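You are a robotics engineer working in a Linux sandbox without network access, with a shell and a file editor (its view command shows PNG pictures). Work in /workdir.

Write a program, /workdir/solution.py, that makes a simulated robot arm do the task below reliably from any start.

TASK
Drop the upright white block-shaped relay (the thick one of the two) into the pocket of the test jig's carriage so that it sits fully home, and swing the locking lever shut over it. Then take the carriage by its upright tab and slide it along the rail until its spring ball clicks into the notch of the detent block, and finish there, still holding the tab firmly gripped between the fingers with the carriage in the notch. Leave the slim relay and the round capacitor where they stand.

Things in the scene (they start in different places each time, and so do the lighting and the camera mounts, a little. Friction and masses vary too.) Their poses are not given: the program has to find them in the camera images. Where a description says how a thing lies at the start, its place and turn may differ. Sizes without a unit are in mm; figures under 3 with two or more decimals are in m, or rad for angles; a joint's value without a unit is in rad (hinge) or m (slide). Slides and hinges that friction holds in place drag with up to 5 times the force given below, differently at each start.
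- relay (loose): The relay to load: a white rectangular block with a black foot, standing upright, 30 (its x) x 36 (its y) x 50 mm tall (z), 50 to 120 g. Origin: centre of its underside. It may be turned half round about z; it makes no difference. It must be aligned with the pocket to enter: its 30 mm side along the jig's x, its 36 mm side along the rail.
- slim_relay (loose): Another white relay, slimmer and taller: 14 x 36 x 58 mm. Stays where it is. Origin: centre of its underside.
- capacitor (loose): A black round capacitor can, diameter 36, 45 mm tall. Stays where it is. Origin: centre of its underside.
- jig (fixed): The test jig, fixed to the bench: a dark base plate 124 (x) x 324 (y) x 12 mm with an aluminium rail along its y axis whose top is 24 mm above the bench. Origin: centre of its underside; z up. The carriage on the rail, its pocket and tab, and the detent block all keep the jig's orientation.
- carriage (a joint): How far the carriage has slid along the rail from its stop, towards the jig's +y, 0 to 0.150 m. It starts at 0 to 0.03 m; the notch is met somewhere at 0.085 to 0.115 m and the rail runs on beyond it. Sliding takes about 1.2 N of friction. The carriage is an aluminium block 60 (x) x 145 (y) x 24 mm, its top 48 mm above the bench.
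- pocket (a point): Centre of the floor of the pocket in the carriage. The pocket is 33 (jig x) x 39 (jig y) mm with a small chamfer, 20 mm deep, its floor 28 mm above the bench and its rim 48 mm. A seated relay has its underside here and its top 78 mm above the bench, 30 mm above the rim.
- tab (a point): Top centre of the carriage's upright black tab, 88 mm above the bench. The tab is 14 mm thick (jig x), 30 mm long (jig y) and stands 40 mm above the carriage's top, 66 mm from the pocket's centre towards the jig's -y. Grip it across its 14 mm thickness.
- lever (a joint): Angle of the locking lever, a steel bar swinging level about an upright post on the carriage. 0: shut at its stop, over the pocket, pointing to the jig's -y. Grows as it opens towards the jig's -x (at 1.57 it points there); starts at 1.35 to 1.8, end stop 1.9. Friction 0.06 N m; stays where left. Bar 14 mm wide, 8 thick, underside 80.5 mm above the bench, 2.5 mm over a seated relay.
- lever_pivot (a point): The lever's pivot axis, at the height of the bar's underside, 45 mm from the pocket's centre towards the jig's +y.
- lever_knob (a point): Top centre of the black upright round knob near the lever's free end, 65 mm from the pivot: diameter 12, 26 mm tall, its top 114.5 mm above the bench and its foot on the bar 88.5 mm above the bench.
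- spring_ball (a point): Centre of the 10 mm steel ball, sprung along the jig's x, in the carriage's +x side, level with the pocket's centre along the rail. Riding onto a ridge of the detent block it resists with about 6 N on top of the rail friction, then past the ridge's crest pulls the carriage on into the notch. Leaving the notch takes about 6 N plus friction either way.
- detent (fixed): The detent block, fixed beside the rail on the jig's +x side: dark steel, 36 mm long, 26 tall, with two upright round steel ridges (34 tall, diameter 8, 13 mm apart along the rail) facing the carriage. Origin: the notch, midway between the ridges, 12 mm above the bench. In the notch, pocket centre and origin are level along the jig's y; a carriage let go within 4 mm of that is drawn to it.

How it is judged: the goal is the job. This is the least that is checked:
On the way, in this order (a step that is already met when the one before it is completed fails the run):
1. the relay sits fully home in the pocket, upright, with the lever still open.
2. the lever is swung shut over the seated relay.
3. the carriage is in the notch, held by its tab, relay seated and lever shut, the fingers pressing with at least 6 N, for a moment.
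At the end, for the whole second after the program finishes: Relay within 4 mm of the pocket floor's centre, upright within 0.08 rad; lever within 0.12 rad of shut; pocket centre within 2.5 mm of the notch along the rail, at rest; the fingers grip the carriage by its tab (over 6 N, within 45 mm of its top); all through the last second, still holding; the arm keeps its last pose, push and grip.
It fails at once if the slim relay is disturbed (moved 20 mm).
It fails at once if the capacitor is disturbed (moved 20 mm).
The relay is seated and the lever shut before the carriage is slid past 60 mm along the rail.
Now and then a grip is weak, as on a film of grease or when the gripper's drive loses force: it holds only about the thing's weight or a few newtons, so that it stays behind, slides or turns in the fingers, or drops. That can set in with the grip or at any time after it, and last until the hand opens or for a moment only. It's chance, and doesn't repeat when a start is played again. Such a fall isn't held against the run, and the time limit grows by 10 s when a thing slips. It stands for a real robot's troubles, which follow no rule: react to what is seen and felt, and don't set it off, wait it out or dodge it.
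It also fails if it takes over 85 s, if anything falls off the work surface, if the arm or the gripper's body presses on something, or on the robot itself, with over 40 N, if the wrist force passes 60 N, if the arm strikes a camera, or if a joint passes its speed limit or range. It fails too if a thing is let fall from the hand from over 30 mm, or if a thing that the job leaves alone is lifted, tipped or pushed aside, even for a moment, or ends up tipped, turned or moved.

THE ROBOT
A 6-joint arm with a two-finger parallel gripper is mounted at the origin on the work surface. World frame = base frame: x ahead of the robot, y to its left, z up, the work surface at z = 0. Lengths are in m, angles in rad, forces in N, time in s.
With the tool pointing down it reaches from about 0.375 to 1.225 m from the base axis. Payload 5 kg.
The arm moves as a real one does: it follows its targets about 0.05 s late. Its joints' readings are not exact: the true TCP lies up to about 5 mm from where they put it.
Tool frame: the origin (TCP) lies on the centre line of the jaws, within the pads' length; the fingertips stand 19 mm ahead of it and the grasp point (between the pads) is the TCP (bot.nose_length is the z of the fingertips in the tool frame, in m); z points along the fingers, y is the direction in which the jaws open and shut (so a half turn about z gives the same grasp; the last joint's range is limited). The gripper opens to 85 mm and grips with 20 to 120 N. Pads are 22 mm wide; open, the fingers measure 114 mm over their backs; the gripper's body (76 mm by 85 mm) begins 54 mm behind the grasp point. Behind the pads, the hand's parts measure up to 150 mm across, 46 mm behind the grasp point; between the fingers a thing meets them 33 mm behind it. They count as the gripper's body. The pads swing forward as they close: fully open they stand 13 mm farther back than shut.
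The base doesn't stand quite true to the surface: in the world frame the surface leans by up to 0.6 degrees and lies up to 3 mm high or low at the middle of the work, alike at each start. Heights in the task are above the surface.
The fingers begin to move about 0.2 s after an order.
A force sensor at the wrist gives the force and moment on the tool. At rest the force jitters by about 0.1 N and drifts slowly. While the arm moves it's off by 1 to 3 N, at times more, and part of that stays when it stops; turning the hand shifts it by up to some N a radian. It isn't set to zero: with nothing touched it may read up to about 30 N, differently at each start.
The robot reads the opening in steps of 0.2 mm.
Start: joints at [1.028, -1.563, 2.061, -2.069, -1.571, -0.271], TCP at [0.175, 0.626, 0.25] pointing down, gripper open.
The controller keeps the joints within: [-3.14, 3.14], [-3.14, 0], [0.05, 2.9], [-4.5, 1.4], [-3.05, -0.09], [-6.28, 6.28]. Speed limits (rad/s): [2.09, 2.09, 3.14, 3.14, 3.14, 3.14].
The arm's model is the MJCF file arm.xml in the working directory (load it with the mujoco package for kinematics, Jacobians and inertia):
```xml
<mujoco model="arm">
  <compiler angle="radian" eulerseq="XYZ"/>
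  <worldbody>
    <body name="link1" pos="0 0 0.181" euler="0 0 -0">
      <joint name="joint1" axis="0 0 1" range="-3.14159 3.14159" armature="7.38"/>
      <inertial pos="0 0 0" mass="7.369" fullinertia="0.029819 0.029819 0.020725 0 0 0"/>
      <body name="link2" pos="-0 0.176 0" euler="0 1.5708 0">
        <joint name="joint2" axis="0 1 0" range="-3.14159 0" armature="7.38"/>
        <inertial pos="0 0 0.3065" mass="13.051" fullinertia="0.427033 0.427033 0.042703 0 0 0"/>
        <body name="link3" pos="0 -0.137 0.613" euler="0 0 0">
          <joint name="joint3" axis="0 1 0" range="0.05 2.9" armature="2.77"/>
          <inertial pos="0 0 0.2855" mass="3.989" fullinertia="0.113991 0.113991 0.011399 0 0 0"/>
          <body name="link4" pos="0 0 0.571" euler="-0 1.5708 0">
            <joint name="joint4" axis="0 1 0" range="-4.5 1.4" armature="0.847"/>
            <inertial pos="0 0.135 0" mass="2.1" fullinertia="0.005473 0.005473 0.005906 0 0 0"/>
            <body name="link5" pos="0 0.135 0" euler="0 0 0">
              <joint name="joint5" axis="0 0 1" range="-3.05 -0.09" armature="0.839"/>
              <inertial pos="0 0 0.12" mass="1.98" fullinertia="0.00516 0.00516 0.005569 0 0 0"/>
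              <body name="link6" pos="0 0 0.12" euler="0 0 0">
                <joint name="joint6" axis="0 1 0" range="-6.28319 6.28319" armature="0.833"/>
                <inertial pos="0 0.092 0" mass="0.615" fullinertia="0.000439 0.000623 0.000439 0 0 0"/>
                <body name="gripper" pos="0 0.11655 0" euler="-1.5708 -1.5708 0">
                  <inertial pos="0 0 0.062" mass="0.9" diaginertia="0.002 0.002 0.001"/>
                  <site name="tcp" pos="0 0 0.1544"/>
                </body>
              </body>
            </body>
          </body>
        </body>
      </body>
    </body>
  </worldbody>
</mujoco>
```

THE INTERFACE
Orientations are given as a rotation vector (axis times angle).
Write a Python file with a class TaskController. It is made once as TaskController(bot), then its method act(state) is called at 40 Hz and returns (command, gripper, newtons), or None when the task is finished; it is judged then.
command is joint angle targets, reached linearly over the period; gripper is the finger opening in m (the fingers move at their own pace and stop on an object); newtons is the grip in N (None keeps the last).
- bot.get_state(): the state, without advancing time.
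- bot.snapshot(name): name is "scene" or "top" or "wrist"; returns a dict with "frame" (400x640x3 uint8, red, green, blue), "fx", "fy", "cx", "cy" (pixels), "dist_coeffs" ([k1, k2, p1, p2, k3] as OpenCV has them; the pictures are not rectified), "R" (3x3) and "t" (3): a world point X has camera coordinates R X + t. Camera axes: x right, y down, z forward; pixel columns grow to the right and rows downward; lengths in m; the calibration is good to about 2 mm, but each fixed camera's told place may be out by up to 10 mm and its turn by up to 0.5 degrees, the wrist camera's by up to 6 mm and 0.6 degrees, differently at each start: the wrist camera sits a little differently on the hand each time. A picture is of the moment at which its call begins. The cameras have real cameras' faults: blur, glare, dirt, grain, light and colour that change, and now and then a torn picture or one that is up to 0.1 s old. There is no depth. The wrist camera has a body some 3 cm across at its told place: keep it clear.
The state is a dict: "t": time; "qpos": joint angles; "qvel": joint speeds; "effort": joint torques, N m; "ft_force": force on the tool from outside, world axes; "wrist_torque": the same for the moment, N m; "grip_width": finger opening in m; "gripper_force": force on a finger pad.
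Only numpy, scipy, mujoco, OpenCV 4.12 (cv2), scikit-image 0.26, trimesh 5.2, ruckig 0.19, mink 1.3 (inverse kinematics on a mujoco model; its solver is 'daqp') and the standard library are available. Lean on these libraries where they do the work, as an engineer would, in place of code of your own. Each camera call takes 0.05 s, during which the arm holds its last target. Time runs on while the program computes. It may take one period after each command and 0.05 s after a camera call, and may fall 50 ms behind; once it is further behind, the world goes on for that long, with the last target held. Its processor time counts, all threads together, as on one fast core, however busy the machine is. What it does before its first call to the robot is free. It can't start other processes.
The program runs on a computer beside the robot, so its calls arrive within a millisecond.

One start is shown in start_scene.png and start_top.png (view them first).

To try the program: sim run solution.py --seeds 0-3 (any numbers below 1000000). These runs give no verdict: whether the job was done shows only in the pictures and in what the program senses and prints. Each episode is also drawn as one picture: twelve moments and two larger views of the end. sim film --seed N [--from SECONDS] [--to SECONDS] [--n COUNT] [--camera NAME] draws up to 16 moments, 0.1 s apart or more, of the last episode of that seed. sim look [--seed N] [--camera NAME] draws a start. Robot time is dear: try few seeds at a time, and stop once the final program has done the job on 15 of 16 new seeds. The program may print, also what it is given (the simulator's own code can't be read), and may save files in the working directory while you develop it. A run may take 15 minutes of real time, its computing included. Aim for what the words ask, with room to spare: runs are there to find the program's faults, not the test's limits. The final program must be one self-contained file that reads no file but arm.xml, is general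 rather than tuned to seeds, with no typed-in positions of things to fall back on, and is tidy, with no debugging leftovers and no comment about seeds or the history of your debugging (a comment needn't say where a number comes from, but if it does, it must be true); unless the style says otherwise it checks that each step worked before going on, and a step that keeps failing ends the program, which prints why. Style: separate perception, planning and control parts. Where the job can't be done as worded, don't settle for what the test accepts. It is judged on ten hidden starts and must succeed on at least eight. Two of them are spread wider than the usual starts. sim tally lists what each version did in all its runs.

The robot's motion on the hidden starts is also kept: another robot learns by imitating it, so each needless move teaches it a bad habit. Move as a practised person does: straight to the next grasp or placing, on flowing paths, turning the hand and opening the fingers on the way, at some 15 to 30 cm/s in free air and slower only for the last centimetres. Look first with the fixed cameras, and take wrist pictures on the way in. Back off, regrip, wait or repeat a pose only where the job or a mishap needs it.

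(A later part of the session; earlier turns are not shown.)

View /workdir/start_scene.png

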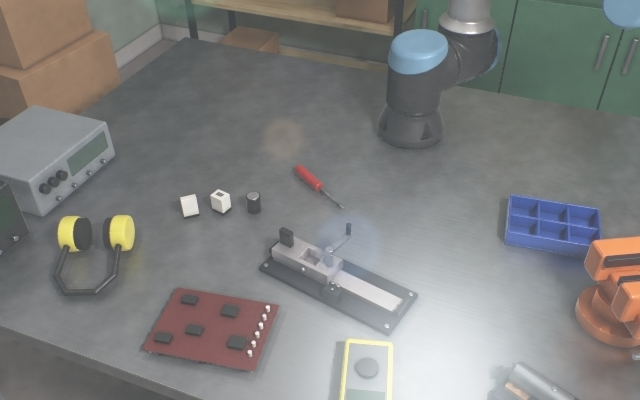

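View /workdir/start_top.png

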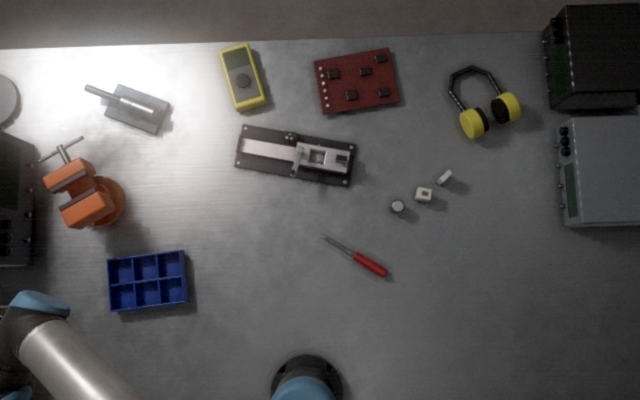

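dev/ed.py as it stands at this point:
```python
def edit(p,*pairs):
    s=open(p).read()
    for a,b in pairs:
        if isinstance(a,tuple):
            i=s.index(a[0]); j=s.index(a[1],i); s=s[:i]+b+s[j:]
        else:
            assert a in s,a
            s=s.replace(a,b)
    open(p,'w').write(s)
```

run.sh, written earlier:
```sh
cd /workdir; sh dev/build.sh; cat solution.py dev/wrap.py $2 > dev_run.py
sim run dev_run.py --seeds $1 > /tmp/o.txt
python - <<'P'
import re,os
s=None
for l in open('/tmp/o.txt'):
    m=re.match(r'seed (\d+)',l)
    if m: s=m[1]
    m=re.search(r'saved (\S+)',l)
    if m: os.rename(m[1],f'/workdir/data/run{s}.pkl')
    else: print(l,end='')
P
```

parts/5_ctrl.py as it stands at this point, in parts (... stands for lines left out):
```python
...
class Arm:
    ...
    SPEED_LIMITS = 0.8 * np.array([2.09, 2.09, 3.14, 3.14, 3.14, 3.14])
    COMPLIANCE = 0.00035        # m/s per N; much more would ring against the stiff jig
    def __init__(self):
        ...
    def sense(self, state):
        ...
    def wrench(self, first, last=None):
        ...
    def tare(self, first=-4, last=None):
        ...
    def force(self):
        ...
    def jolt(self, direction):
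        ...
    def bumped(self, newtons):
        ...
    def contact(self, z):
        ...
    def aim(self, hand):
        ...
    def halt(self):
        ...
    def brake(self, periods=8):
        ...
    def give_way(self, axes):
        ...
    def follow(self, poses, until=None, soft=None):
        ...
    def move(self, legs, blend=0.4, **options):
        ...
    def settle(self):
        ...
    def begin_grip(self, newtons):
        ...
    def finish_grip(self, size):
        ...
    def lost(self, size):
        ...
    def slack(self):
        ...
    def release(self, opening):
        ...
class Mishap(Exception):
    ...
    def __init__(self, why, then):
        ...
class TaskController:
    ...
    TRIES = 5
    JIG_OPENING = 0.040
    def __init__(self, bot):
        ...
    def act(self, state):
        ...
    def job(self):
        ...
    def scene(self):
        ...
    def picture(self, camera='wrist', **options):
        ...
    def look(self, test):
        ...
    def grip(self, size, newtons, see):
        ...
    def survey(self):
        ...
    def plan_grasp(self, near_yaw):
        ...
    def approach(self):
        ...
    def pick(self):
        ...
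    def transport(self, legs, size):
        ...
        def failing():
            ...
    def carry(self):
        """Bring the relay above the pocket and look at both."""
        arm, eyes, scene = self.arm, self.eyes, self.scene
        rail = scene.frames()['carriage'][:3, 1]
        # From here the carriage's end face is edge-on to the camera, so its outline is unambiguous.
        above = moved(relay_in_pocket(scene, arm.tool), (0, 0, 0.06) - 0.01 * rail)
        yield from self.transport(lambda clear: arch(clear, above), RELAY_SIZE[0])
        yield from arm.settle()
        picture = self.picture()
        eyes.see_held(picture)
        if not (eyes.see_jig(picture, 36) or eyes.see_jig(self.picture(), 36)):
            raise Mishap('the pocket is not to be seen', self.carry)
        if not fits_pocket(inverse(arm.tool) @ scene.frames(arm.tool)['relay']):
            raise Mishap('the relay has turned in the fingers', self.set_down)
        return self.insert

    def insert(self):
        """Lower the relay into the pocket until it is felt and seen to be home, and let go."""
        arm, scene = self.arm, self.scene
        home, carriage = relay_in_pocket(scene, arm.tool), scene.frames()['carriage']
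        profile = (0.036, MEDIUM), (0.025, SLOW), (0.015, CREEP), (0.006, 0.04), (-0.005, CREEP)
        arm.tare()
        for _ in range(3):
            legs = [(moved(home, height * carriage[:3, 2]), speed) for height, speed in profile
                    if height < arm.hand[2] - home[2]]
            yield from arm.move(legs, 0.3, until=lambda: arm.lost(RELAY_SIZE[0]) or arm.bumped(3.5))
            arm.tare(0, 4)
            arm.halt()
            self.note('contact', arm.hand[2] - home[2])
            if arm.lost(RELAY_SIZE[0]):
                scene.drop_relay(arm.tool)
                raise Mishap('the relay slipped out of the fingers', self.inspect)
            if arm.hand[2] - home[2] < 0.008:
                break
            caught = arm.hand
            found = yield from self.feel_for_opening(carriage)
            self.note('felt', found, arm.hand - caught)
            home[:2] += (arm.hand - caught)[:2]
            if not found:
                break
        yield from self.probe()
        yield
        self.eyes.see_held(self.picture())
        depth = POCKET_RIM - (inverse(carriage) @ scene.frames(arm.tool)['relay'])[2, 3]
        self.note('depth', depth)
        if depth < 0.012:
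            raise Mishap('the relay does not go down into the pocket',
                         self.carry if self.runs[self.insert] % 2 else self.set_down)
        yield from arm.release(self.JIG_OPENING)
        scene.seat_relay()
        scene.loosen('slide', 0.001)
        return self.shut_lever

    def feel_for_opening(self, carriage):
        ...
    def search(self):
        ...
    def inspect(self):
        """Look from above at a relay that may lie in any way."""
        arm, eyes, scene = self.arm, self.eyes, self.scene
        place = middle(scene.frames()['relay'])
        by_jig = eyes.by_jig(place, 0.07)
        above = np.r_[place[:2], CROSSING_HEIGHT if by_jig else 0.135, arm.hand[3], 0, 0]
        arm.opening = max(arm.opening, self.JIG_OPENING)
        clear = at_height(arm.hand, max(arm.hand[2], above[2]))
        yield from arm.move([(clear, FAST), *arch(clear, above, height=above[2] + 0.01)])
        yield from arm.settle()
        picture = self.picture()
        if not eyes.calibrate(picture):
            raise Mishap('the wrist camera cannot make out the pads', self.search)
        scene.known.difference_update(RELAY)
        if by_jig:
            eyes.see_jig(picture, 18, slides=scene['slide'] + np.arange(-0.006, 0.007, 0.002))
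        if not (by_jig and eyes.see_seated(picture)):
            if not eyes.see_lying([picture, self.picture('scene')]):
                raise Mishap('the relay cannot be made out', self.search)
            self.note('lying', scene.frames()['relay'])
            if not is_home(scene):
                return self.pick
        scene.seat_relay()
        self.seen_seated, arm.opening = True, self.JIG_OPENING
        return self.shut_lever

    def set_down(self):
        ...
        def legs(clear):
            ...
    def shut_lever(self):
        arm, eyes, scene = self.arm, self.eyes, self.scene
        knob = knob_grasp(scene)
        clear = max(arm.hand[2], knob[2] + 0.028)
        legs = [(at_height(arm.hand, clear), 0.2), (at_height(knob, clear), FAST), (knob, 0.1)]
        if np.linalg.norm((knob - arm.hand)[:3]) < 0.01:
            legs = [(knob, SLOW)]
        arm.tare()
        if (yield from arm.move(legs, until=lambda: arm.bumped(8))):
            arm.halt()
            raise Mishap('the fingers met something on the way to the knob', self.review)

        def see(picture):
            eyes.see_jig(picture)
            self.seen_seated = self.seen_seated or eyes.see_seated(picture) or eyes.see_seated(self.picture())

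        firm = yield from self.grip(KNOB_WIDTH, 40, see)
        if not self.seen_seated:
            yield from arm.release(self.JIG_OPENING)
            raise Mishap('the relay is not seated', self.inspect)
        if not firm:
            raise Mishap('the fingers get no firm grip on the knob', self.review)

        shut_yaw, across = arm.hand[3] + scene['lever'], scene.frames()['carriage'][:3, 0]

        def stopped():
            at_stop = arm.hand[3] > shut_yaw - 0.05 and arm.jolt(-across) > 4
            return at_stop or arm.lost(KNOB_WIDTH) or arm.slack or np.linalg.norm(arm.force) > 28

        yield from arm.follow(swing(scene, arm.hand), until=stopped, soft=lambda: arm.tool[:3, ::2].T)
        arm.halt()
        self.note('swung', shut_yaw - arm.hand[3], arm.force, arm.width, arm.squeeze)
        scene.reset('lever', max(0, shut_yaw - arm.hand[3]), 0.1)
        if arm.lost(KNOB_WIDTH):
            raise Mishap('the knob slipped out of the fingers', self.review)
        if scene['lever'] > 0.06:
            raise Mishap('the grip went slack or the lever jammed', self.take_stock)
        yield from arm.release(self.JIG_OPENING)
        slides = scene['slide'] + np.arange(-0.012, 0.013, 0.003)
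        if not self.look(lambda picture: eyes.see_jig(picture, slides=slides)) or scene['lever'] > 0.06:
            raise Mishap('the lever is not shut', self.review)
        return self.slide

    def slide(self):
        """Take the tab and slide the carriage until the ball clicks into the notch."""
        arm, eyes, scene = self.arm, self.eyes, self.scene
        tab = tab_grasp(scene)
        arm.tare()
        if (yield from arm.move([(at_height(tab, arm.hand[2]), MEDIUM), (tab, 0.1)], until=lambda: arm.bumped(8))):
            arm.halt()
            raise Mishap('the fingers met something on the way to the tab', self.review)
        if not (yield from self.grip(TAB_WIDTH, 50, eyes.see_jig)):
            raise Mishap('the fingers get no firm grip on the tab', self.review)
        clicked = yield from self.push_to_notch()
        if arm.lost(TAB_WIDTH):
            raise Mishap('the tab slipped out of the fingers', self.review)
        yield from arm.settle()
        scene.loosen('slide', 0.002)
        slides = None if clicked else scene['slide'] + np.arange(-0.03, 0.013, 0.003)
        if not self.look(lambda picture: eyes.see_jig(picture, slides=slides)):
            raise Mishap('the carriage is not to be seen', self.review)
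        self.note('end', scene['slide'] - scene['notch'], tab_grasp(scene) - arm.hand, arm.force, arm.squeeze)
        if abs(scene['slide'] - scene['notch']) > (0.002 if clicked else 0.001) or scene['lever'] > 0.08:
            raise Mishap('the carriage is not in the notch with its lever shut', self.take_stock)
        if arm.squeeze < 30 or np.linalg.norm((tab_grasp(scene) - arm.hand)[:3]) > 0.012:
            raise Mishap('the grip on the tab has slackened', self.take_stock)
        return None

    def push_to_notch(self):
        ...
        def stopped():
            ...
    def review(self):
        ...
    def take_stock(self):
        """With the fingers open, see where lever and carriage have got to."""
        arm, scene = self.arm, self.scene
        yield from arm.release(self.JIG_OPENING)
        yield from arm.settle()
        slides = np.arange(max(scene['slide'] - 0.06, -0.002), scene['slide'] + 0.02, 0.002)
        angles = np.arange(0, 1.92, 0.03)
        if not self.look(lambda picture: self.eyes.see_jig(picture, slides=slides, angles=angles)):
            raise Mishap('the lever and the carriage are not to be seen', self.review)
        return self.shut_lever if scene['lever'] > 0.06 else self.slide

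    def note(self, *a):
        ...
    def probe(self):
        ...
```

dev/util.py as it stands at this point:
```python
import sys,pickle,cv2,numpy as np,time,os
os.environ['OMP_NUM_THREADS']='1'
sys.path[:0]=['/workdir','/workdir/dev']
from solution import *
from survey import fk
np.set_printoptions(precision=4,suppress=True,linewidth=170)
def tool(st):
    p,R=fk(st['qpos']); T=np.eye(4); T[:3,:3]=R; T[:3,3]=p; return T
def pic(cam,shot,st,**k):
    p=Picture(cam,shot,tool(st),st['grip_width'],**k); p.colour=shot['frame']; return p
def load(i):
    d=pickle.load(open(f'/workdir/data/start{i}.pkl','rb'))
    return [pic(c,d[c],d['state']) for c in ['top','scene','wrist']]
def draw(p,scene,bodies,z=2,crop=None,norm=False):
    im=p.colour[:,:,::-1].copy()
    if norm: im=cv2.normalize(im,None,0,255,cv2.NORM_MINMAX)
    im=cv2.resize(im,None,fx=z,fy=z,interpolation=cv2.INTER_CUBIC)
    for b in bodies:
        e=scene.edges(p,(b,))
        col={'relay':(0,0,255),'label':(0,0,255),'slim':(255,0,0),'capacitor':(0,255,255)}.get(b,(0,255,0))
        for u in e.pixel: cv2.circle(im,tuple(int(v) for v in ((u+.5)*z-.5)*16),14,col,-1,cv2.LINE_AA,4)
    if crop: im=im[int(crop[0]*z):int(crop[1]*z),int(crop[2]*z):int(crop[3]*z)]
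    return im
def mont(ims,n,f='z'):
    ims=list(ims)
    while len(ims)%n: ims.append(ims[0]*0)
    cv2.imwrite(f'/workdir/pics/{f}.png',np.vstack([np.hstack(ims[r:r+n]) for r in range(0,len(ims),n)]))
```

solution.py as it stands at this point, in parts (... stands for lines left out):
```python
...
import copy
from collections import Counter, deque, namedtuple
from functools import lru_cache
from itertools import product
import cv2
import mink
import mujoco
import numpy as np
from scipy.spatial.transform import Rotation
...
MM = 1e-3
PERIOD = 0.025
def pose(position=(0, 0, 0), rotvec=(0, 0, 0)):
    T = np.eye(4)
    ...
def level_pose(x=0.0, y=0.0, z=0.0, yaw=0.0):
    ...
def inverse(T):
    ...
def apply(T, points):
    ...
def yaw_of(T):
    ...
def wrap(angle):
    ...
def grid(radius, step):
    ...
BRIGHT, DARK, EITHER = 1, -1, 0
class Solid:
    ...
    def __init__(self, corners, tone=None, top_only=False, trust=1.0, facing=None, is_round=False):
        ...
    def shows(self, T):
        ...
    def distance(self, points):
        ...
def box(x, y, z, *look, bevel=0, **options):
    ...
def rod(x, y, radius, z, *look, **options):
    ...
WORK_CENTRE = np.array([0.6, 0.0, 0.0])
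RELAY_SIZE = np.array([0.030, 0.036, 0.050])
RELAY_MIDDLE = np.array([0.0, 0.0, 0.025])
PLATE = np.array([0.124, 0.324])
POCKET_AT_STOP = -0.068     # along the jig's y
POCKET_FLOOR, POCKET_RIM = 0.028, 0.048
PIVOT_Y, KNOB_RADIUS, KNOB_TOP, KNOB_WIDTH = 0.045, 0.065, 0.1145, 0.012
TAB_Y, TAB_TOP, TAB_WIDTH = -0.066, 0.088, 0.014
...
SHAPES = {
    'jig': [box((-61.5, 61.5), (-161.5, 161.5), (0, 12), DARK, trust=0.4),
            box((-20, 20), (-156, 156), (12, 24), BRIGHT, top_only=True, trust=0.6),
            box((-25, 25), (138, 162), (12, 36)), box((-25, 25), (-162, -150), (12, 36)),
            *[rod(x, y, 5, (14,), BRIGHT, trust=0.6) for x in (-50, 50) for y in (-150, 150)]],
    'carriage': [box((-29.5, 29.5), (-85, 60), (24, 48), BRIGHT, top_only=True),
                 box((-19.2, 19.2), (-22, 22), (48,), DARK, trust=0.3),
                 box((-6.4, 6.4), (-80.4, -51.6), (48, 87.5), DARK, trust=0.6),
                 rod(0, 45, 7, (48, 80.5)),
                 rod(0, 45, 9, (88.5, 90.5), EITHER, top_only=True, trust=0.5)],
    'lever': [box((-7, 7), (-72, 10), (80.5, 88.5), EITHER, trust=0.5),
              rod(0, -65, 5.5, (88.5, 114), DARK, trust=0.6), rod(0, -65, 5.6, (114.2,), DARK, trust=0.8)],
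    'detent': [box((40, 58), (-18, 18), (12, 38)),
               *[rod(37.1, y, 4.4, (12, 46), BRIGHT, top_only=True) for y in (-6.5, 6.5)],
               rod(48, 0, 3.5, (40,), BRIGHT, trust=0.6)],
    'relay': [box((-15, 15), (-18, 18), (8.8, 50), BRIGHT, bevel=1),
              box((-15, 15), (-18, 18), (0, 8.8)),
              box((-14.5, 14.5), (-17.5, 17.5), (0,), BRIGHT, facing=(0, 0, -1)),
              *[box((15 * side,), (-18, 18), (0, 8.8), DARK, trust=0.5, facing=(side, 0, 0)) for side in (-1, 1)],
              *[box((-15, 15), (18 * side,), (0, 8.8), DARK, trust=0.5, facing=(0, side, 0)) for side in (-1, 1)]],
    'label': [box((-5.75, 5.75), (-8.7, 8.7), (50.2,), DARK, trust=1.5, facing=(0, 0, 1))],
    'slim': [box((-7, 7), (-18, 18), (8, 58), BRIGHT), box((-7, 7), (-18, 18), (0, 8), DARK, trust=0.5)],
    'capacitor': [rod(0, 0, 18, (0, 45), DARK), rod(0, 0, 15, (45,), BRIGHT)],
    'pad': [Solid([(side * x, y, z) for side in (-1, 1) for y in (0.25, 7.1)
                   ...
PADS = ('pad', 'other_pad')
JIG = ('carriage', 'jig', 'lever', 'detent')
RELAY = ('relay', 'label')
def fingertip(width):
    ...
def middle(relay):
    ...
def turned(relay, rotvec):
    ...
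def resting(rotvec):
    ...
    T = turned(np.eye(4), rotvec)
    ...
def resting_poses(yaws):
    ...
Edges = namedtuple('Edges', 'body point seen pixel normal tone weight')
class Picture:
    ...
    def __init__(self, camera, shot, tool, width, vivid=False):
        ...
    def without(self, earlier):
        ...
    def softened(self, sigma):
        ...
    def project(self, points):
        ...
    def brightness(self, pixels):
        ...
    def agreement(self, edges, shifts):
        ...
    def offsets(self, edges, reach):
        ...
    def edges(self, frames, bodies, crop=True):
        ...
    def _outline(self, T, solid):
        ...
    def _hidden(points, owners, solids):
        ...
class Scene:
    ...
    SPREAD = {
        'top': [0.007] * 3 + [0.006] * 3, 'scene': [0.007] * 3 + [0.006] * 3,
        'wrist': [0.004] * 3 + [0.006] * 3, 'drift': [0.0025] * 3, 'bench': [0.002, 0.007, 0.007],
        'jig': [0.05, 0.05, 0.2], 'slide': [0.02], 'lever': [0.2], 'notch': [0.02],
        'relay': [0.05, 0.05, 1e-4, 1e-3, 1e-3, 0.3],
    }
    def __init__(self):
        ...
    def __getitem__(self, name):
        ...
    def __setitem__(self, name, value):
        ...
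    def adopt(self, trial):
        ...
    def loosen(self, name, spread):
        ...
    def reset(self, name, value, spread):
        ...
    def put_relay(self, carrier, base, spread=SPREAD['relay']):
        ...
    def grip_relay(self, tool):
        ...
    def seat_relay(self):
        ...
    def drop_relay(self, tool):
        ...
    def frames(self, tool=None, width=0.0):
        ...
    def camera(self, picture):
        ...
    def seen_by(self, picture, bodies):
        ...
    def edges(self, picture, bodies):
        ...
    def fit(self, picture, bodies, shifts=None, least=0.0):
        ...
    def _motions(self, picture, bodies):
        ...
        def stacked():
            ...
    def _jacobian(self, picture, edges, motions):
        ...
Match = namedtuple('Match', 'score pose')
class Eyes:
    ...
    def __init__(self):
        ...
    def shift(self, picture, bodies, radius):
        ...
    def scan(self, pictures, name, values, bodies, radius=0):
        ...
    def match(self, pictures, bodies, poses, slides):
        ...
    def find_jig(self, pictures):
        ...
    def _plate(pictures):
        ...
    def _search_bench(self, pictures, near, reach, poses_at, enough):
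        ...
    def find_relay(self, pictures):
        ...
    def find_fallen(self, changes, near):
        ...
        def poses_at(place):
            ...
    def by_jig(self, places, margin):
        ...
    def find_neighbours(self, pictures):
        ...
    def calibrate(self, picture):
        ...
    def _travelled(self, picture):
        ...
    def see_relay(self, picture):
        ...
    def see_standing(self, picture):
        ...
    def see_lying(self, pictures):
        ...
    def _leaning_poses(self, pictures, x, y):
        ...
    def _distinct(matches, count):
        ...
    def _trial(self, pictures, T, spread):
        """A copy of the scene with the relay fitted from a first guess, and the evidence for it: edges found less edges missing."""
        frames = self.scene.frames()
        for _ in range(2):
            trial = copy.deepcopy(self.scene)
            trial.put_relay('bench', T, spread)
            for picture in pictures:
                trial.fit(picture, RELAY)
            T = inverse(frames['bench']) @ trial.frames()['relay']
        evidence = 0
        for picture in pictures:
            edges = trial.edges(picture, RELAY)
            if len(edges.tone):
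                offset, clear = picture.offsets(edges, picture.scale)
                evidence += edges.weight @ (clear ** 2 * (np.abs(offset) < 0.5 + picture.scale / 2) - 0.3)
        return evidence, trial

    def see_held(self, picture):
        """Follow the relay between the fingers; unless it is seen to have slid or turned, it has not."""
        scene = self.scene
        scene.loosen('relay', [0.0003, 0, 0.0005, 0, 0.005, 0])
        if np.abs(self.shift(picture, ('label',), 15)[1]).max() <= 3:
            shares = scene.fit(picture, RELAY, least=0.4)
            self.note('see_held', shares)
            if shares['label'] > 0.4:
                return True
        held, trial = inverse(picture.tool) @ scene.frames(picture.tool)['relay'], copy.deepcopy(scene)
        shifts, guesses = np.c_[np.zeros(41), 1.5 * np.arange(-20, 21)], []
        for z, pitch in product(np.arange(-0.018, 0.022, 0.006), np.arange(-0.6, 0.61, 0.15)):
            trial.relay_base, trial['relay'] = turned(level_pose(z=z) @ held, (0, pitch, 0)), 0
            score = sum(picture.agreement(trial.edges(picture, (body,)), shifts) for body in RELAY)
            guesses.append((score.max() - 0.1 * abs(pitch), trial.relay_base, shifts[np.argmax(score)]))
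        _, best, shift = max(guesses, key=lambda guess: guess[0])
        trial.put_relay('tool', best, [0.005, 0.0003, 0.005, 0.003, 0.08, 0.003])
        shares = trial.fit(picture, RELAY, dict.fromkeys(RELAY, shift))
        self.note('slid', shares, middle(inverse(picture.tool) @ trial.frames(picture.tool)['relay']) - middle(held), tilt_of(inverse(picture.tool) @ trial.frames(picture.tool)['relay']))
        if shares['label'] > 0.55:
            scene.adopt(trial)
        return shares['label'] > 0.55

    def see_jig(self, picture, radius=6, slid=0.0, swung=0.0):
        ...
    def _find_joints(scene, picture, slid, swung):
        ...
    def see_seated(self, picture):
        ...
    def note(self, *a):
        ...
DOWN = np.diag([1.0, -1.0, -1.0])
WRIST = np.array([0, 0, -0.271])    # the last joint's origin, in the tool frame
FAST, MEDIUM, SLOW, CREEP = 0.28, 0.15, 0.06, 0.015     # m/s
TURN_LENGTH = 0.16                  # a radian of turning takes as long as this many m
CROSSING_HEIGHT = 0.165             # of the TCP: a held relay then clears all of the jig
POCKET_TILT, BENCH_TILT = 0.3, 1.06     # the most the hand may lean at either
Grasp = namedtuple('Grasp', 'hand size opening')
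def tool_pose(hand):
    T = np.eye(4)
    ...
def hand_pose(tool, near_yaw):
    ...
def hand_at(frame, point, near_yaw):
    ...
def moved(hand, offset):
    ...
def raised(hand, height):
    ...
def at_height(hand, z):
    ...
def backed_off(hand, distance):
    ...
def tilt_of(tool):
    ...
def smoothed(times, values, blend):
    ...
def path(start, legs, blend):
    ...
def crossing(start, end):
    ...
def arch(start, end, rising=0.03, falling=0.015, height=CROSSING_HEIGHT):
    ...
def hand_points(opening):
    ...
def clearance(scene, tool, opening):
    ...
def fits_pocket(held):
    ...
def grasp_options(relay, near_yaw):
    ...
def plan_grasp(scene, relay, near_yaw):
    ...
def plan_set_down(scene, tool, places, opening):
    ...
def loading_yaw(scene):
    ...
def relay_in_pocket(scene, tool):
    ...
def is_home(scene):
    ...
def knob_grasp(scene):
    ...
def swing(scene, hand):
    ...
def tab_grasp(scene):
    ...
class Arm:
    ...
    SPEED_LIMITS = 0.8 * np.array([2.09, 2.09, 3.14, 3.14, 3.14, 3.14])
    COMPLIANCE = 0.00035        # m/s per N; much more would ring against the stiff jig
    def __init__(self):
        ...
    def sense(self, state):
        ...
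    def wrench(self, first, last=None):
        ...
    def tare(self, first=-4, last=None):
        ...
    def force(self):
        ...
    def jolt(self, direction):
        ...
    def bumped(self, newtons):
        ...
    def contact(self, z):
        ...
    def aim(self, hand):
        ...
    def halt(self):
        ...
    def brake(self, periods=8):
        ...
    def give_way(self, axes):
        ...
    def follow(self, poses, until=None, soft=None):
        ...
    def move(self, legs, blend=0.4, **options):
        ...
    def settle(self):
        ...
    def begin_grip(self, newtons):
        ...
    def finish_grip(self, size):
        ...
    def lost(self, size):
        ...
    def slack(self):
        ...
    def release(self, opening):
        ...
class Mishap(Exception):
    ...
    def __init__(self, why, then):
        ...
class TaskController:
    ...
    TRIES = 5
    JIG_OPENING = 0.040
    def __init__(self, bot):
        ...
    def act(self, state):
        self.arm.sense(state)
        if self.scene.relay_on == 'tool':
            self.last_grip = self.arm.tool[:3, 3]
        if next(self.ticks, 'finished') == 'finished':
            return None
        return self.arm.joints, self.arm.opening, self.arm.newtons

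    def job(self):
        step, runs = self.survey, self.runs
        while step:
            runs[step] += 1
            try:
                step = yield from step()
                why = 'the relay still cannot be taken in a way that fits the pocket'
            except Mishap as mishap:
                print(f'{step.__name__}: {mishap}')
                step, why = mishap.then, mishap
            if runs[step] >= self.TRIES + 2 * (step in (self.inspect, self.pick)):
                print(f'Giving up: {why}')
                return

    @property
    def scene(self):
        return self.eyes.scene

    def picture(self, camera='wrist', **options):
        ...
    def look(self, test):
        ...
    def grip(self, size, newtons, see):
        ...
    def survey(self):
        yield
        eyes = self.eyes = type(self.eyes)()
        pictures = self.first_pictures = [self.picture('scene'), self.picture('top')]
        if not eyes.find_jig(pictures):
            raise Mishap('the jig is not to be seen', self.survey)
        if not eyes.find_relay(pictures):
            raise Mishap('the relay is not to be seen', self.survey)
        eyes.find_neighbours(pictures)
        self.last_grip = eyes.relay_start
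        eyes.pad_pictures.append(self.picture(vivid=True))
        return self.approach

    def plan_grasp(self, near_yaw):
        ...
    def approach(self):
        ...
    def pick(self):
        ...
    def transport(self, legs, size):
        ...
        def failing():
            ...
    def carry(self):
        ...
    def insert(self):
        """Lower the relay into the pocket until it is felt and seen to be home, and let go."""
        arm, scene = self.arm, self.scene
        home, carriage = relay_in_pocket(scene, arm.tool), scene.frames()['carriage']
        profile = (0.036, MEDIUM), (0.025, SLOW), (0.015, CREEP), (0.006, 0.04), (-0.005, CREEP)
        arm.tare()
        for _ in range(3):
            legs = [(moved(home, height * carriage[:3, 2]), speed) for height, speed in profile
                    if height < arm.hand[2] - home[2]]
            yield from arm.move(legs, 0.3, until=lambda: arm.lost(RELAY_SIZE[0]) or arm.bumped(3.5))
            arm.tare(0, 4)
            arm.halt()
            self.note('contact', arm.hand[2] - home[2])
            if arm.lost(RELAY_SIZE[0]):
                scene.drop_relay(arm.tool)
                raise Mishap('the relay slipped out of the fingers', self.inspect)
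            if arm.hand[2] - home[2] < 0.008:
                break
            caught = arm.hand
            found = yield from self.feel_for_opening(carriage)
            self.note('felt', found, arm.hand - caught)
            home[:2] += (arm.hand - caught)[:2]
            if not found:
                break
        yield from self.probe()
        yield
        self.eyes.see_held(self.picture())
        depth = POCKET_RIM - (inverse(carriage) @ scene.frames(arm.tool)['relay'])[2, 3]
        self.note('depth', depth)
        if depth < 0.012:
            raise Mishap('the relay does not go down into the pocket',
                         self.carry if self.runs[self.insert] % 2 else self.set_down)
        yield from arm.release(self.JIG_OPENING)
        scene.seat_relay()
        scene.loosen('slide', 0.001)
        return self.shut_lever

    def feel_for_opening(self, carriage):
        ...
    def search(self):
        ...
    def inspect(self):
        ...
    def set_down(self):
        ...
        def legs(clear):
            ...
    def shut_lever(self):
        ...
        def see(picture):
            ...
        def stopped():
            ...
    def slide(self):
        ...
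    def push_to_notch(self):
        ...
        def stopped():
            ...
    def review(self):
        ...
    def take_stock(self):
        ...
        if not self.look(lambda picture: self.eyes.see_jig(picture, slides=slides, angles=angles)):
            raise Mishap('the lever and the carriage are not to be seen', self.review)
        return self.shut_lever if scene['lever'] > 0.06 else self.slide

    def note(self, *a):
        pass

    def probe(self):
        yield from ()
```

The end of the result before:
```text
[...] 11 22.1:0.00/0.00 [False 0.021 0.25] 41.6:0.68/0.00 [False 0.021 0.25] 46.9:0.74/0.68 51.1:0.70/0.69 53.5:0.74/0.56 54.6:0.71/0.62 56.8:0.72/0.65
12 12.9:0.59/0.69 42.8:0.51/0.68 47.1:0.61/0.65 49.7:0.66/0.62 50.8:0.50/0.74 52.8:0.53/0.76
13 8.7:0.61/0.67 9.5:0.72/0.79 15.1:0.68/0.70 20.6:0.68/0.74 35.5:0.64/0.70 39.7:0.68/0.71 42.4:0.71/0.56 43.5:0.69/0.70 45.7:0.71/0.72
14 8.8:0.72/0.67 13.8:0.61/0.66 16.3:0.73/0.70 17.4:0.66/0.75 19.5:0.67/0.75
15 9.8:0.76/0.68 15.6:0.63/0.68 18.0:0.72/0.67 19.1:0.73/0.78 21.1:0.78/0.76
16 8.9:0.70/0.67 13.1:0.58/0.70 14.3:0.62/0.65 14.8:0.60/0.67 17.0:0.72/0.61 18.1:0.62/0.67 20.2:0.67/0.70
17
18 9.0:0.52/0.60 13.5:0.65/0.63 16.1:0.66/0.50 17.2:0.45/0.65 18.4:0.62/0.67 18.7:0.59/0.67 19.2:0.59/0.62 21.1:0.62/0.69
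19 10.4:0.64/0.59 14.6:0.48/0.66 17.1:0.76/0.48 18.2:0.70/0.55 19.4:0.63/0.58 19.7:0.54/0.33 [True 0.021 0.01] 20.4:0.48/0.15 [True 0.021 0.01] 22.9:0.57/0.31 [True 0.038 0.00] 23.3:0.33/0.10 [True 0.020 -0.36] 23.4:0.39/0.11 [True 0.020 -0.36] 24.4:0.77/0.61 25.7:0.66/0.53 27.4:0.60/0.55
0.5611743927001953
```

```bash
cd /workdir && export OMP_NUM_THREADS=1; python - <<'P'
import sys; sys.path.insert(0,'dev'); from ed import edit
edit('parts/5_ctrl.py',
("eyes.see_jig(self.picture(), 36)):","eyes.see_jig(self.picture(), 36, slid=0.03, swung=0.5)):"),
("eyes.see_jig(picture, 18, slides=scene['slide'] + np.arange(-0.006, 0.007, 0.002))","eyes.see_jig(picture, 18, slid=0.02, swung=0.2)"),
('''        slides = scene['slide'] + np.arange(-0.012, 0.013, 0.003)
        if not self.look(lambda picture: eyes.see_jig(picture, slides=slides)) or''','''        if not self.look(lambda picture: eyes.see_jig(picture, slid=0.012)) or'''),
('''        slides = None if clicked else scene['slide'] + np.arange(-0.03, 0.013, 0.003)
        if not self.look(lambda picture: eyes.see_jig(picture, slides=slides)):''','''        if not self.look(lambda picture: eyes.see_jig(picture, slid=0 if clicked else 0.03)):'''),
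('''        slides = np.arange(max(scene['slide'] - 0.06, -0.002), scene['slide'] + 0.02, 0.002)
        angles = np.arange(0, 1.92, 0.03)
        if not self.look(lambda picture: self.eyes.see_jig(picture, slides=slides, angles=angles)):''','''        if not self.look(lambda picture: self.eyes.see_jig(picture, slid=0.06, swung=1.9)):'''),
('''            yield from arm.move(legs, 0.3, until=lambda: arm.lost(RELAY_SIZE[0]) or arm.bumped(3.5))
''','''            touched = yield from arm.move(legs, 0.3, until=lambda: arm.lost(RELAY_SIZE[0]) or arm.bumped(3.5))
'''),
('''        self.eyes.see_held(self.picture())
        depth =''','''        seen = self.look(self.eyes.see_held)
        depth ='''),
("        if depth < 0.012:","        if depth < 0.012 or not (seen or touched):"),
('''        picture = self.picture()
        eyes.see_held(picture)
''','''        picture = self.picture()
        if not eyes.see_held(picture):
            eyes.see_held(self.picture())
'''),
)
P
sh dev/build.sh; cat > /tmp/x.py <<'P'
MODES={(.487,-.295):('none',),(.53,-.478):('tab',.01,'grease'),(.417,-.228):('knob',.02,'grease')}
P
cat dev/inject.py /tmp/x.py > /tmp/inj.py; sh dev/run.sh 16,17,19 /tmp/inj.py || true
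```

```text
seed 16: ran (19.9 s, 0.17 s of it while the program computed)
  peaks (forces smoothed over 0.04 s; joint_speed as a share of its limit): {'wrist_N': 11.55, 'joint_speed': 0.57}
  printed:
    0.30    find_relay 0.5224
    0.30    slim 0.4552 [ 0.177 -0.024]
    0.30    capacitor 0.2471 [ 0.116  -0.1815]
    4.72    cal [{pad=0.91 othe=0.88} {pad=0.84 othe=0.84}] [-0.0016  0.0046 -0.0021 -0.0004  0.0006  0.0014]
    4.72    see_standing {rela=0.72 labe=0.88}
    8.70    see_held {rela=0.76 labe=0.76}
    8.70    see_jig {carr=0.70 jig=0.29 leve=0.66 dete=0.84} 0.0090 1.5945 0.0858
    10.47 contact 0.0006
    10.55    see_held {rela=0.68 labe=0.70}
    10.55 depth 0.0196
    12.88    see_jig {carr=0.56 jig=0.57 leve=0.68 dete=0.00} 0.0086 1.5945 0.0859
    12.88    see_seated 0.8881
    13.62 INJECT ('knob', 0.02, 'grease')
    15.10 swung -0.0296 [-6.1541 -2.7387  3.9792] 0.0102 40
    15.38    see_jig {carr=0.71 jig=0.48 leve=0.57 dete=0.54} 0.0087 -0.0028 0.0859
    16.48    see_jig {carr=0.63 jig=0.54 leve=0.66 dete=0.00} 0.0085 -0.0036 0.0858
    18.45 slid True 0.0005 8.8522 0.0130 54.3442
    18.60    see_jig {carr=0.68 jig=0.31 leve=0.70 dete=0.68} 0.0857 -0.0035 0.0858
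    18.60 end -0.0001 [-0.0002  0.0005  0.0001 -0.0003 -0.0004  0.0008] [-0.0857 -3.2696  0.8833] 54.1080
seed 17: ran (20.36 s, 0.43 s of it while the program computed)
  peaks (forces smoothed over 0.04 s; joint_speed as a share of its limit): {'wrist_N': 21.0, 'joint_speed': 0.55}
  printed:
    0.50    find_relay 0.4475
    0.56    slim 0.3572 [-0.0255 -0.056 ]
    0.56    capacitor 0.3148 [0.072  0.0345]
    5.08    cal [{pad=0.90 othe=0.90} {pad=0.42 othe=0.91}] [-0.0018 -0.0016 -0.0038 -0.0003  0.0015  0.0046]
    5.08    see_standing {rela=0.85 labe=0.92}
    9.11    see_held {rela=0.84 labe=0.90}
    9.11    see_jig {carr=0.65 jig=0.39 leve=0.69 dete=0.45} 0.0168 1.5450 0.0963
    10.96 contact -0.0008
    11.03    see_held {rela=0.69 labe=0.83}
    11.03 depth 0.0207
    13.33    see_jig {carr=0.46 jig=0.50 leve=0.66 dete=0.00} 0.0160 1.5473 0.0964
    13.33    see_seated 0.7811
    15.46 swung -0.0165 [-8.6164  3.4647  5.1924] 0.0102 45.5480
    15.76    see_jig {carr=0.74 jig=0.38 leve=0.59 dete=0.00} 0.0165 0.0002 0.0963
    16.86    see_jig {carr=0.60 jig=0.53 leve=0.72 dete=0.00} 0.0165 0.0010 0.0963
    18.91 slid True 0.0001 12.2758 0.0131 48.9427
    19.06    see_jig {carr=0.66 jig=0.51 leve=0.74 dete=0.73} 0.0967 0.0005 0.0962
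    19.06 end 0.0005 [ 0.0004  0.0002  0.0001 -0.0002 -0.0001  0.    ] [ 0.7763 -0.4831 -0.375 ] 48.6789
seed 19: ran (24.1 s, 0.8 s of it while the program computed)
  peaks (forces smoothed over 0.04 s; joint_speed as a share of its limit): {'wrist_N': 10.83, 'joint_speed': 0.56}
  printed:
    0.66    find_relay 0.5190
    0.71    slim 0.4361 [-0.0855  0.186 ]
    0.71    capacitor 0.1038 [ 0.178  -0.0415]
    5.93    cal [{pad=0.92 othe=0.89} {pad=0.87 othe=0.70}] [-0.0036  0.0023  0.0006  0.0004  0.0008  0.0044]
    5.93    see_standing {rela=0.72 labe=0.91}
    10.71    see_held {rela=0.84 labe=0.92}
    10.71    see_jig {carr=0.63 jig=0.67 leve=0.61 dete=0.00} 0.0026 1.6812 0.1066
    12.46 contact 0.0010
    12.53    see_held {rela=0.78 labe=0.89}
    12.53 depth 0.0191
    14.91    see_jig {carr=0.47 jig=0.71 leve=0.65 dete=0.00} 0.0023 1.6852 0.1067
    14.91    see_seated 0.8687
    17.13 swung -0.0166 [-5.7535 -0.4378  3.2516] 0.0102 45.0007
    17.43    see_jig {carr=0.76 jig=0.65 leve=0.47 dete=0.00} 0.0024 -0.0015 0.1067
    18.53    see_jig {carr=0.70 jig=0.71 leve=0.56 dete=0.00} 0.0024 -0.0012 0.1067
    19.16 INJECT ('tab', 0.01, 'grease')
    19.41 slid False 0.0724 0.0000 0.0144 0.0000
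    19.68    see_jig {carr=0.62 jig=0.64 leve=0.55 dete=0.00} 0.0348 -0.0008 0.1067
    19.68 end -0.0719 [ 0.0004  0.0005 -0.0003  0.0001 -0.001  -0.    ] [-0.5556  0.7641  2.1413] 51.8705
    slide: the carriage is not in the notch with its lever shut
    20.23    see_jig {carr=0.60 jig=0.63 leve=0.55 dete=0.00} 0.0349 -0.0005 0.1067
    20.70    see_jig {carr=0.61 jig=0.63 leve=0.60 dete=0.00} 0.0349 -0.0002 0.1067
    22.65 slid True 0.0006 9.6261 0.0131 49.3193
    22.80    see_jig {carr=0.61 jig=0.60 leve=0.59 dete=0.77} 0.1064 -0.0001 0.1063
    22.80 end 0.0000 [ 0.0002  0.     -0.0003 -0.0003 -0.0002  0.0004] [ 0.3405 -2.3257  0.2263] 49.0372
seed 16 drawn, picture: /workdir/pics/film_57_16.png
seed 17 drawn, picture: /workdir/pics/film_57_17.png
seed 19 drawn, picture: /workdir/pics/film_57_19.png
3 run
```

```bash
cd /workdir && export OMP_NUM_THREADS=1; python - <<'P'
import sys; sys.path.insert(0,'dev'); from ed import edit
edit('parts/5_ctrl.py',
(('    def job(self):','    @property\n    def scene'),
'''    def job(self):
        step, trouble = self.survey, 'the relay cannot be taken in a way that fits the pocket'
        while step:
            if self.runs[step] == self.TRIES:
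                print(f'Giving up after {self.TRIES} tries at {step.__name__}: {trouble}')
                return
            self.runs[step] += 1
            try:
                step = yield from step()
            except Mishap as mishap:
                print(f'{step.__name__}: {mishap}')
                step, trouble = mishap.then, mishap

'''),
("    TRIES = 5\n","    TRIES = 7\n"),
("type(self.eyes)()","Eyes()"),
("        yield from self.probe()\n",""),
('''
    def probe(self):
        yield from ()
''',''),
)
edit('parts/3_eyes.py',
('''        """A copy of the scene with the relay fitted from a first guess, and the evidence for it: edges found less edges missing."""''',
 '''        """The evidence for a guess (edges found less edges missing), and a copy of the scene fitted from it."""'''),
('''        """Follow the relay between the fingers; unless it is seen to have slid or turned, it has not."""''',
 '''        """Follow the relay between the fingers, where it may have slid or turned."""'''))
P
cat > dev/build.sh <<'P'
cd /workdir
cat parts/*.py > dev/with_notes.py
python - <<'Q'
import re
s=open('dev/with_notes.py').read()
s=re.sub(r'\n    def note\(self, \*a\):\n        pass\n','',s)
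s=re.sub(r'(?m)^ *self\.note\(.*\n','',s)
open('solution.py','w').write(s)
Q
P
sed -i 's#cat solution.py dev/wrap.py#cat dev/with_notes.py dev/wrap.py#' dev/run.sh; sed -i 's/from solution import \*/from with_notes import */' dev/util.py
sh dev/build.sh; python -m py_compile solution.py; grep -n "note\|probe\|seed" solution.py; awk 'length>120{print FILENAME":"FNR": "length}' solution.py; python -m pyflakes solution.py 2>&1 | head; python - <<'P'
import re,collections
s=open('/workdir/solution.py').read()
c=collections.Counter(re.findall(r'[A-Za-z_]\w*',s))
import ast
t=ast.parse(s); names=set()
for n in ast.walk(t):
    if isinstance(n,(ast.FunctionDef,ast.ClassDef)): names.add(n.name)
    if isinstance(n,ast.Name) and isinstance(n.ctx,ast.Store): names.add(n.id)
    if isinstance(n,ast.Attribute) and isinstance(n.ctx,ast.Store): names.add(n.attr)
    if isinstance(n,ast.alias): names.add(n.asname or n.name)
print([n for n in names if c[n]<2])
for f in ast.walk(t):
    if isinstance(f,ast.FunctionDef):
        st={n.id for n in ast.walk(f) if isinstance(n,ast.Name) and isinstance(n.ctx,ast.Store)}|{a.arg for a in f.args.args}
        ld={n.id for n in ast.walk(f) if isinstance(n,ast.Name) and isinstance(n.ctx,ast.Load)}
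        u=st-ld-{'_'}
        if u: print(f.name,u)
P
sed -n '/^Match = /,/^# =.* planning/p' solution.py
```

```text
solution.py:911: 122
['act', '__getitem__', '__setitem__']
Match = namedtuple('Match', 'score pose')


class Eyes:
    """Finds the things in pictures and keeps the Scene up to date. Its looks return whether they succeeded."""

    def __init__(self):
        self.scene = Scene()
        self.calibrated, self.pad_pictures = False, []
        self.relay_start = None
        self.last_place = WORK_CENTRE

    # ---- searches

    def shift(self, picture, bodies, radius):
        """The best score of the bodies' edges within some pixels of their place, and the shift that gives it."""
        shifts = grid(radius, picture.scale)
        score = picture.agreement(self.scene.edges(picture, bodies), shifts)
        return score.max(), shifts[np.argmax(score)]

    def scan(self, pictures, name, values, bodies, radius=0):
        """Set one entry of the scene to the value that suits the pictures best; returns the score."""
        scores = []
        for value in values:
            self.scene[name] = value
            scores.append(np.mean([self.shift(picture, bodies, radius)[0] for picture in pictures]))
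        self.scene[name] = values[int(np.argmax(scores))]
        return max(scores)

    def match(self, pictures, bodies, poses, slides):
        """Try poses in the bench's frame, each at its best level slide; the matches, best first."""
        slides = np.c_[slides, np.zeros(len(slides))]
        cameras = [self.scene.camera(picture) @ self.scene.frames()['bench'] for picture in pictures]
        matches = []
        for T in poses:
            score = 0
            for picture, camera in zip(pictures, cameras):
                shifts = picture.project(apply(camera, middle(T) + slides)) - picture.project(middle(camera @ T))
                edges = picture.edges(dict.fromkeys(bodies, camera @ T), bodies, crop=False)
                score = score + picture.agreement(edges, shifts) / len(pictures)
            matches.append(Match(score.max(), level_pose(*slides[np.argmax(score)]) @ T))
        return sorted(matches, key=lambda match: -match.score)

    # ---- with the fixed cameras

    def find_jig(self, pictures):
        scene = self.scene
        x, y, yaw = self._plate(pictures)
        self.scan(pictures, 'jig', [(x, y, wrap(yaw + flip + turn)) for flip in (0, np.pi) for turn in (-0.04, 0.04)],
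                  ('jig', 'carriage'), radius=11)
        for picture in pictures:
            scene.fit(picture, ('jig',), {'jig': self.shift(picture, ('jig',), 13)[1]})
        self.scan(pictures, 'slide', np.arange(-0.003, 0.046, 0.003), ('carriage',))
        self.scan(pictures, 'lever', np.arange(1.2, 1.93, 0.04), ('lever',))
        self.scan(pictures, 'notch', np.arange(0.076, 0.125, 0.003), ('detent',))
        scene.known.update(JIG)
        return np.mean([scene.fit(picture, JIG)['carriage'] for picture in pictures]) > 0.4

    @staticmethod
    def _plate(pictures):
        """Place and turn (but for a half turn) of the dark plate with its bright rail."""
        cell, half = 0.006, 120
        u, v = cell * np.mgrid[-half:half + 1, -half:half + 1]
        points = WORK_CENTRE + np.dstack([u, v, np.full_like(u, 0.02)])
        views = [np.log(picture.brightness(picture.project(apply(picture.told, points))) + 10) for picture in pictures]
        sizes = (49, 7), (53, 21), (61, 27)     # of the rail, the plate and its surroundings, in cells
        areas = np.diff([0] + [a * b for a, b in sizes]).astype(np.float32)[:, None, None]
        best = (-np.inf,)
        for yaw in np.linspace(-np.pi / 2, np.pi / 2, 24, endpoint=False):
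            turn = cv2.getRotationMatrix2D((half, half), -np.degrees(yaw), 1)
            score = np.zeros_like(views[0])
            for view in views:
                view = cv2.warpAffine(view, turn, u.shape, borderMode=cv2.BORDER_REPLICATE)
                sums = [cv2.boxFilter(view, -1, size, normalize=False) for size in sizes]
                rail, plate, around = np.diff([0 * view] + sums, axis=0) / areas
                # The cameras' told places disagree by up to a few cells.
                score = np.minimum(rail, around) - plate + cv2.dilate(score, np.ones((9, 9), np.uint8))
            at = np.unravel_index(np.argmax(score), score.shape)
            x, y, _ = apply(level_pose(*WORK_CENTRE, yaw), (u[at], v[at], 0))
            best = max(best, (score[at], x, y, yaw))
        return best[1:]

    def _search_bench(self, pictures, near, reach, poses_at, enough):
        """The relay's best match among poses_at(place), tile by tile outward from a point."""
        tile, best = 0.16, Match(0, None)
        for slide in sorted(grid(reach, tile), key=np.linalg.norm):
            place = near[:2] + slide
            if np.any(np.abs(place - WORK_CENTRE[:2]) > (0.45, 0.7)):
                continue
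            poses = [level_pose(*place) @ T for T in poses_at(place)]
            for score, T in self.match(pictures, RELAY, poses, grid(tile / 2, 0.004))[:2]:
                if score > max(0.1, best.score / 2):
                    yaws = [turned(T, (0, 0, yaw)) for yaw in np.arange(-3, 4) * np.pi / 12]
                    best = max(best, self.match(pictures, RELAY, yaws, grid(0.0045, 0.0015))[0], key=lambda m: m.score)
            if best.score > enough:
                break
        return best

    def find_relay(self, pictures):
        """Find the relay standing upright."""
        upright = resting_poses(3)[:3]
        best = self._search_bench(pictures, self.scene['jig'], 1.0, lambda place: upright, 0.38)
        if best.score < 0.24:
            return False
        self.scene.put_relay('bench', best.pose)
        self.relay_start = best.pose[:2, 3]
        for picture in pictures:
            self.scene.fit(picture, RELAY)
        return True

    def find_fallen(self, changes, near):
        """Find roughly where the relay has come to lie, from what has changed in the pictures."""
        def poses_at(place):
            by_jig = self.by_jig(place, 0.1)
            return [level_pose(z=z) @ T for z in ((0, 0.02, 0.04) if by_jig else (0,)) for T in resting_poses(3)]

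        best = self._search_bench(changes, near, 0.32, poses_at, 0.27)
        if best.score < 0.12:
            return False
        self.scene.put_relay('bench', best.pose)
        return True

    def by_jig(self, places, margin):
        """Whether places on the bench are within a margin of the jig's plate."""
        jig = self.scene.frames()['jig']
        return np.all(np.abs((np.asarray(places)[..., :2] - jig[:2, 3]) @ jig[:2, :2]) < PLATE / 2 + margin, axis=-1)

    def find_neighbours(self, pictures):
        """Look, in the first pictures, for the slim relay and the capacitor around where the relay is now."""
        scene, frames = self.scene, self.scene.frames()
        x, y, _ = middle(inverse(frames['bench']) @ frames['relay'])
        slides = grid(0.18, 0.004)
        places = (x, y) + slides
        slides = slides[(np.linalg.norm(places - self.relay_start, axis=1) > 0.042) & ~self.by_jig(places, 0)]
        for body, yaws, least in (('slim', 8, 0.25), ('capacitor', 1, 0.14)):
            if body not in scene.known:
                poses = [level_pose(x, y, 0, k * np.pi / yaws) for k in range(yaws)]
                T = self.match(pictures, (body,), poses, slides)[0].pose
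                poses = [turned(T, (0, 0, yaw)) for yaw in (-0.15, 0, 0.15)]
                score, T = self.match(pictures, (body,), poses, grid(0.006, 0.0015))[0]
                if score > least:
                    scene.neighbours[body] = T
                    scene.known.add(body)

    # ---- with the wrist camera

    def calibrate(self, picture):
        """Find how the wrist camera sits on the hand, from the pads in this picture and the earlier ones."""
        if self.calibrated:
            return True
        self.pad_pictures.append(picture)
        trial, slides, guesses = copy.deepcopy(self.scene), grid(0.009, 0.0006), []
        for z in np.arange(-5, 6) * 0.0015:
            trial['wrist'], score = (0, 0, z, 0, 0, 0), 0
            for view in self.pad_pictures:
                depth = trial.seen_by(view, PADS)['pad'][2, 3]
                score = score + view.agreement(trial.edges(view, PADS), slides * view.focal / depth)
            guesses.append((score.max(), *slides[np.argmax(score)], z))
        trial['wrist'] = (*max(guesses)[1:], 0, 0, 0)
        shares = [trial.fit(view, PADS, least=0.4) for view in self.pad_pictures]
        self.calibrated = all(max(share[pad] for share in shares) > 0.4 for pad in PADS)
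        if self.calibrated:
            self.scene.adopt(trial)
        return self.calibrated

    def _travelled(self, picture):
        """Allow for the change in the joint readings' error since the last wrist picture."""
        place = picture.tool[:3, 3]
        self.scene.loosen('drift', 0.0001 + 0.003 * np.linalg.norm(place - self.last_place))
        self.last_place = place

    def see_relay(self, picture):
        """Refine the pose of the relay, which is very nearly known."""
        self._travelled(picture)
        return max(self.scene.fit(picture, RELAY, least=0.4).values()) >= 0.4

    def see_standing(self, picture):
        """Find the upright relay within a few cm of where it is expected."""
        self._travelled(picture)
        scene, frames = self.scene, self.scene.frames()
        T = inverse(frames['bench']) @ frames['relay']
        poses = [turned(T, (0, 0, yaw + quarter)) for quarter in (0, np.pi / 2) for yaw in (0, -0.15, 0.15)]
        found = self.match([picture], RELAY, poses, grid(0.03, 0.0015))[0].pose
        camera = scene.camera(picture) @ frames['bench']
        shift = picture.project(middle(camera @ found)) - picture.project(middle(camera @ T))
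        scene.relay_base = turned(scene.relay_base, (0, 0, yaw_of(found @ inverse(T))))
        scene.loosen('relay', [0.001, 0.001, 0, 0, 0, 0.05])
        shares = scene.fit(picture, RELAY, dict.fromkeys(RELAY, shift), least=0.5)
        return shares['label'] > 0.5 and shares['relay'] > 0.25

    def see_lying(self, pictures):
        """Find the relay in any pose near where it is expected, in a wrist picture and a fixed one."""
        self._travelled(pictures[0])
        scene, frames = self.scene, self.scene.frames()
        x, y, _ = middle(inverse(frames['bench']) @ frames['relay'])
        poses = [level_pose(x, y) @ T for T in resting_poses(12)]
        trials = [self._trial(pictures, T, Scene.SPREAD['relay'])
                  for T in self._distinct(self.match(pictures, RELAY, poses, grid(0.04, 0.002)), 5)]
        if max(score for score, _ in trials) < 5:
            trials += [self._trial(pictures, T, [0.01] * 3 + [0.3] * 3) for T in self._leaning_poses(pictures, x, y)]
        score, best = max(trials, key=lambda trial: trial[0])
        if score > 2:
            scene.adopt(best)
        return score > 2

    def _leaning_poses(self, pictures, x, y):
        """The likeliest poses of a relay that lies on or against something."""
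        wrist, soft = pictures[0], [pictures[0].softened(4), *pictures[1:]]
        eye = inverse(self.scene.camera(wrist) @ self.scene.frames()['bench'])[:3, 3]
        height = 0.055 if self.by_jig((x, y), 0.02) else 0.025
        turns = Rotation.random(1200, np.random.default_rng(0)).as_rotvec()
        poses = [turned(level_pose(x, y, height - RELAY_MIDDLE[2]), rotvec) for rotvec in turns]
        matches = []
        for _, T in self.match(soft[:1], RELAY, poses, grid(0.036, 0.003))[:60]:
            ray = (middle(T) - eye) / (height - eye[2])
            poses = [level_pose(*ray * rise) @ T for rise in np.arange(0.016 - height, 0.03, 0.006)]
            matches.append(self.match(soft, RELAY, poses, grid(0.003, 0.003))[0])
        return self._distinct(sorted(matches, key=lambda match: -match.score), 10)

    @staticmethod
    def _distinct(matches, count):
        """The first few poses that do not merely repeat an earlier one."""
        poses = []
        for _, T in matches:
            if len(poses) < count and not any(T[:3, 2] @ U[:3, 2] > 0.96 and abs(T[:3, 0] @ U[:3, 0]) > 0.96
                                              and np.linalg.norm(T[:3, 3] - U[:3, 3]) < 0.012 for U in poses):
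                poses.append(T)
        return poses

    def _trial(self, pictures, T, spread):
        """The evidence for a guess (edges found less edges missing), and a copy of the scene fitted from it."""
        frames = self.scene.frames()
        for _ in range(2):
            trial = copy.deepcopy(self.scene)
            trial.put_relay('bench', T, spread)
            for picture in pictures:
                trial.fit(picture, RELAY)
            T = inverse(frames['bench']) @ trial.frames()['relay']
        evidence = 0
        for picture in pictures:
            edges = trial.edges(picture, RELAY)
            if len(edges.tone):
                offset, clear = picture.offsets(edges, picture.scale)
                evidence += edges.weight @ (clear ** 2 * (np.abs(offset) < 0.5 + picture.scale / 2) - 0.3)
        return evidence, trial

    def see_held(self, picture):
        """Follow the relay between the fingers, where it may have slid or turned."""
        scene = self.scene
        scene.loosen('relay', [0.0003, 0, 0.0005, 0, 0.005, 0])
        if np.abs(self.shift(picture, ('label',), 15)[1]).max() <= 3:
            shares = scene.fit(picture, RELAY, least=0.4)
            if shares['label'] > 0.4:
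                return True
        held, trial = inverse(picture.tool) @ scene.frames(picture.tool)['relay'], copy.deepcopy(scene)
        shifts, guesses = np.c_[np.zeros(41), 1.5 * np.arange(-20, 21)], []
        for z, pitch in product(np.arange(-0.018, 0.022, 0.006), np.arange(-0.6, 0.61, 0.15)):
            trial.relay_base, trial['relay'] = turned(level_pose(z=z) @ held, (0, pitch, 0)), 0
            score = sum(picture.agreement(trial.edges(picture, (body,)), shifts) for body in RELAY)
            guesses.append((score.max() - 0.1 * abs(pitch), trial.relay_base, shifts[np.argmax(score)]))
        _, best, shift = max(guesses, key=lambda guess: guess[0])
        trial.put_relay('tool', best, [0.005, 0.0003, 0.005, 0.003, 0.08, 0.003])
        shares = trial.fit(picture, RELAY, dict.fromkeys(RELAY, shift))
        if shares['label'] > 0.55:
            scene.adopt(trial)
        return shares['label'] > 0.55

    def see_jig(self, picture, radius=6, slid=0.0, swung=0.0):
        """Refine the jig, seen up to radius pixels off; carriage and lever may have slid and swung by so much."""
        self._travelled(picture)
        trial = copy.deepcopy(self.scene)
        if slid:
            self._find_joints(trial, picture.softened(2), slid, swung)
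        shifts = grid(radius, picture.scale)
        shift = shifts[np.argmax(picture.agreement(trial.edges(picture, JIG), shifts))]
        shares = trial.fit(picture, JIG, dict.fromkeys(JIG, shift))
        seen = min(shares['carriage'], shares['lever']) > 0.3
        if seen:
            self.scene.adopt(trial)
        return seen

    @staticmethod
    def _find_joints(scene, picture, slid, swung):
        """Set the carriage's slide and the lever's angle to the pair, within reach, that suits a picture best."""
        bodies, guesses = ('carriage', 'lever'), []
        slides = np.unique(np.clip(scene['slide'] + np.arange(-slid, slid + 1e-6, 0.001), -0.002, 0.152))
        for angle in np.unique(np.clip(scene['lever'] + np.arange(-swung, swung + 1e-6, 0.025), 0, 1.9)):
            scene['lever'] = angle
            frames = scene.seen_by(picture, bodies)
            edges = picture.edges(frames, bodies, crop=False)
            moved_to = edges.seen[:, None] + np.outer(slides - scene['slide'], frames['carriage'][:3, 1])
            score = picture.agreement(edges, picture.project(moved_to) - edges.pixel[:, None]) * edges.weight.sum()
            guesses.append((score.max(), slides[np.argmax(score)], angle))
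        _, slide, angle = max(guesses)
        scene.reset('slide', slide, 0.003)
        scene.reset('lever', angle, 0.05)

    def see_seated(self, picture):
        """Whether the relay's label is where it is when the relay is home."""
        trial = copy.deepcopy(self.scene)
        trial.put_relay('carriage', level_pose(z=POCKET_FLOOR), [0.001, 0.001, 0.0005, 0.01, 0.01, 0.04])
        shifts = grid(6, 1.5)
        shift = shifts[np.argmax(picture.agreement(trial.edges(picture, ('label',)), shifts))]
        share = trial.fit(picture, ('label',), {'label': shift})['label']
        return share > 0.5


# ============================================================================ planning
```

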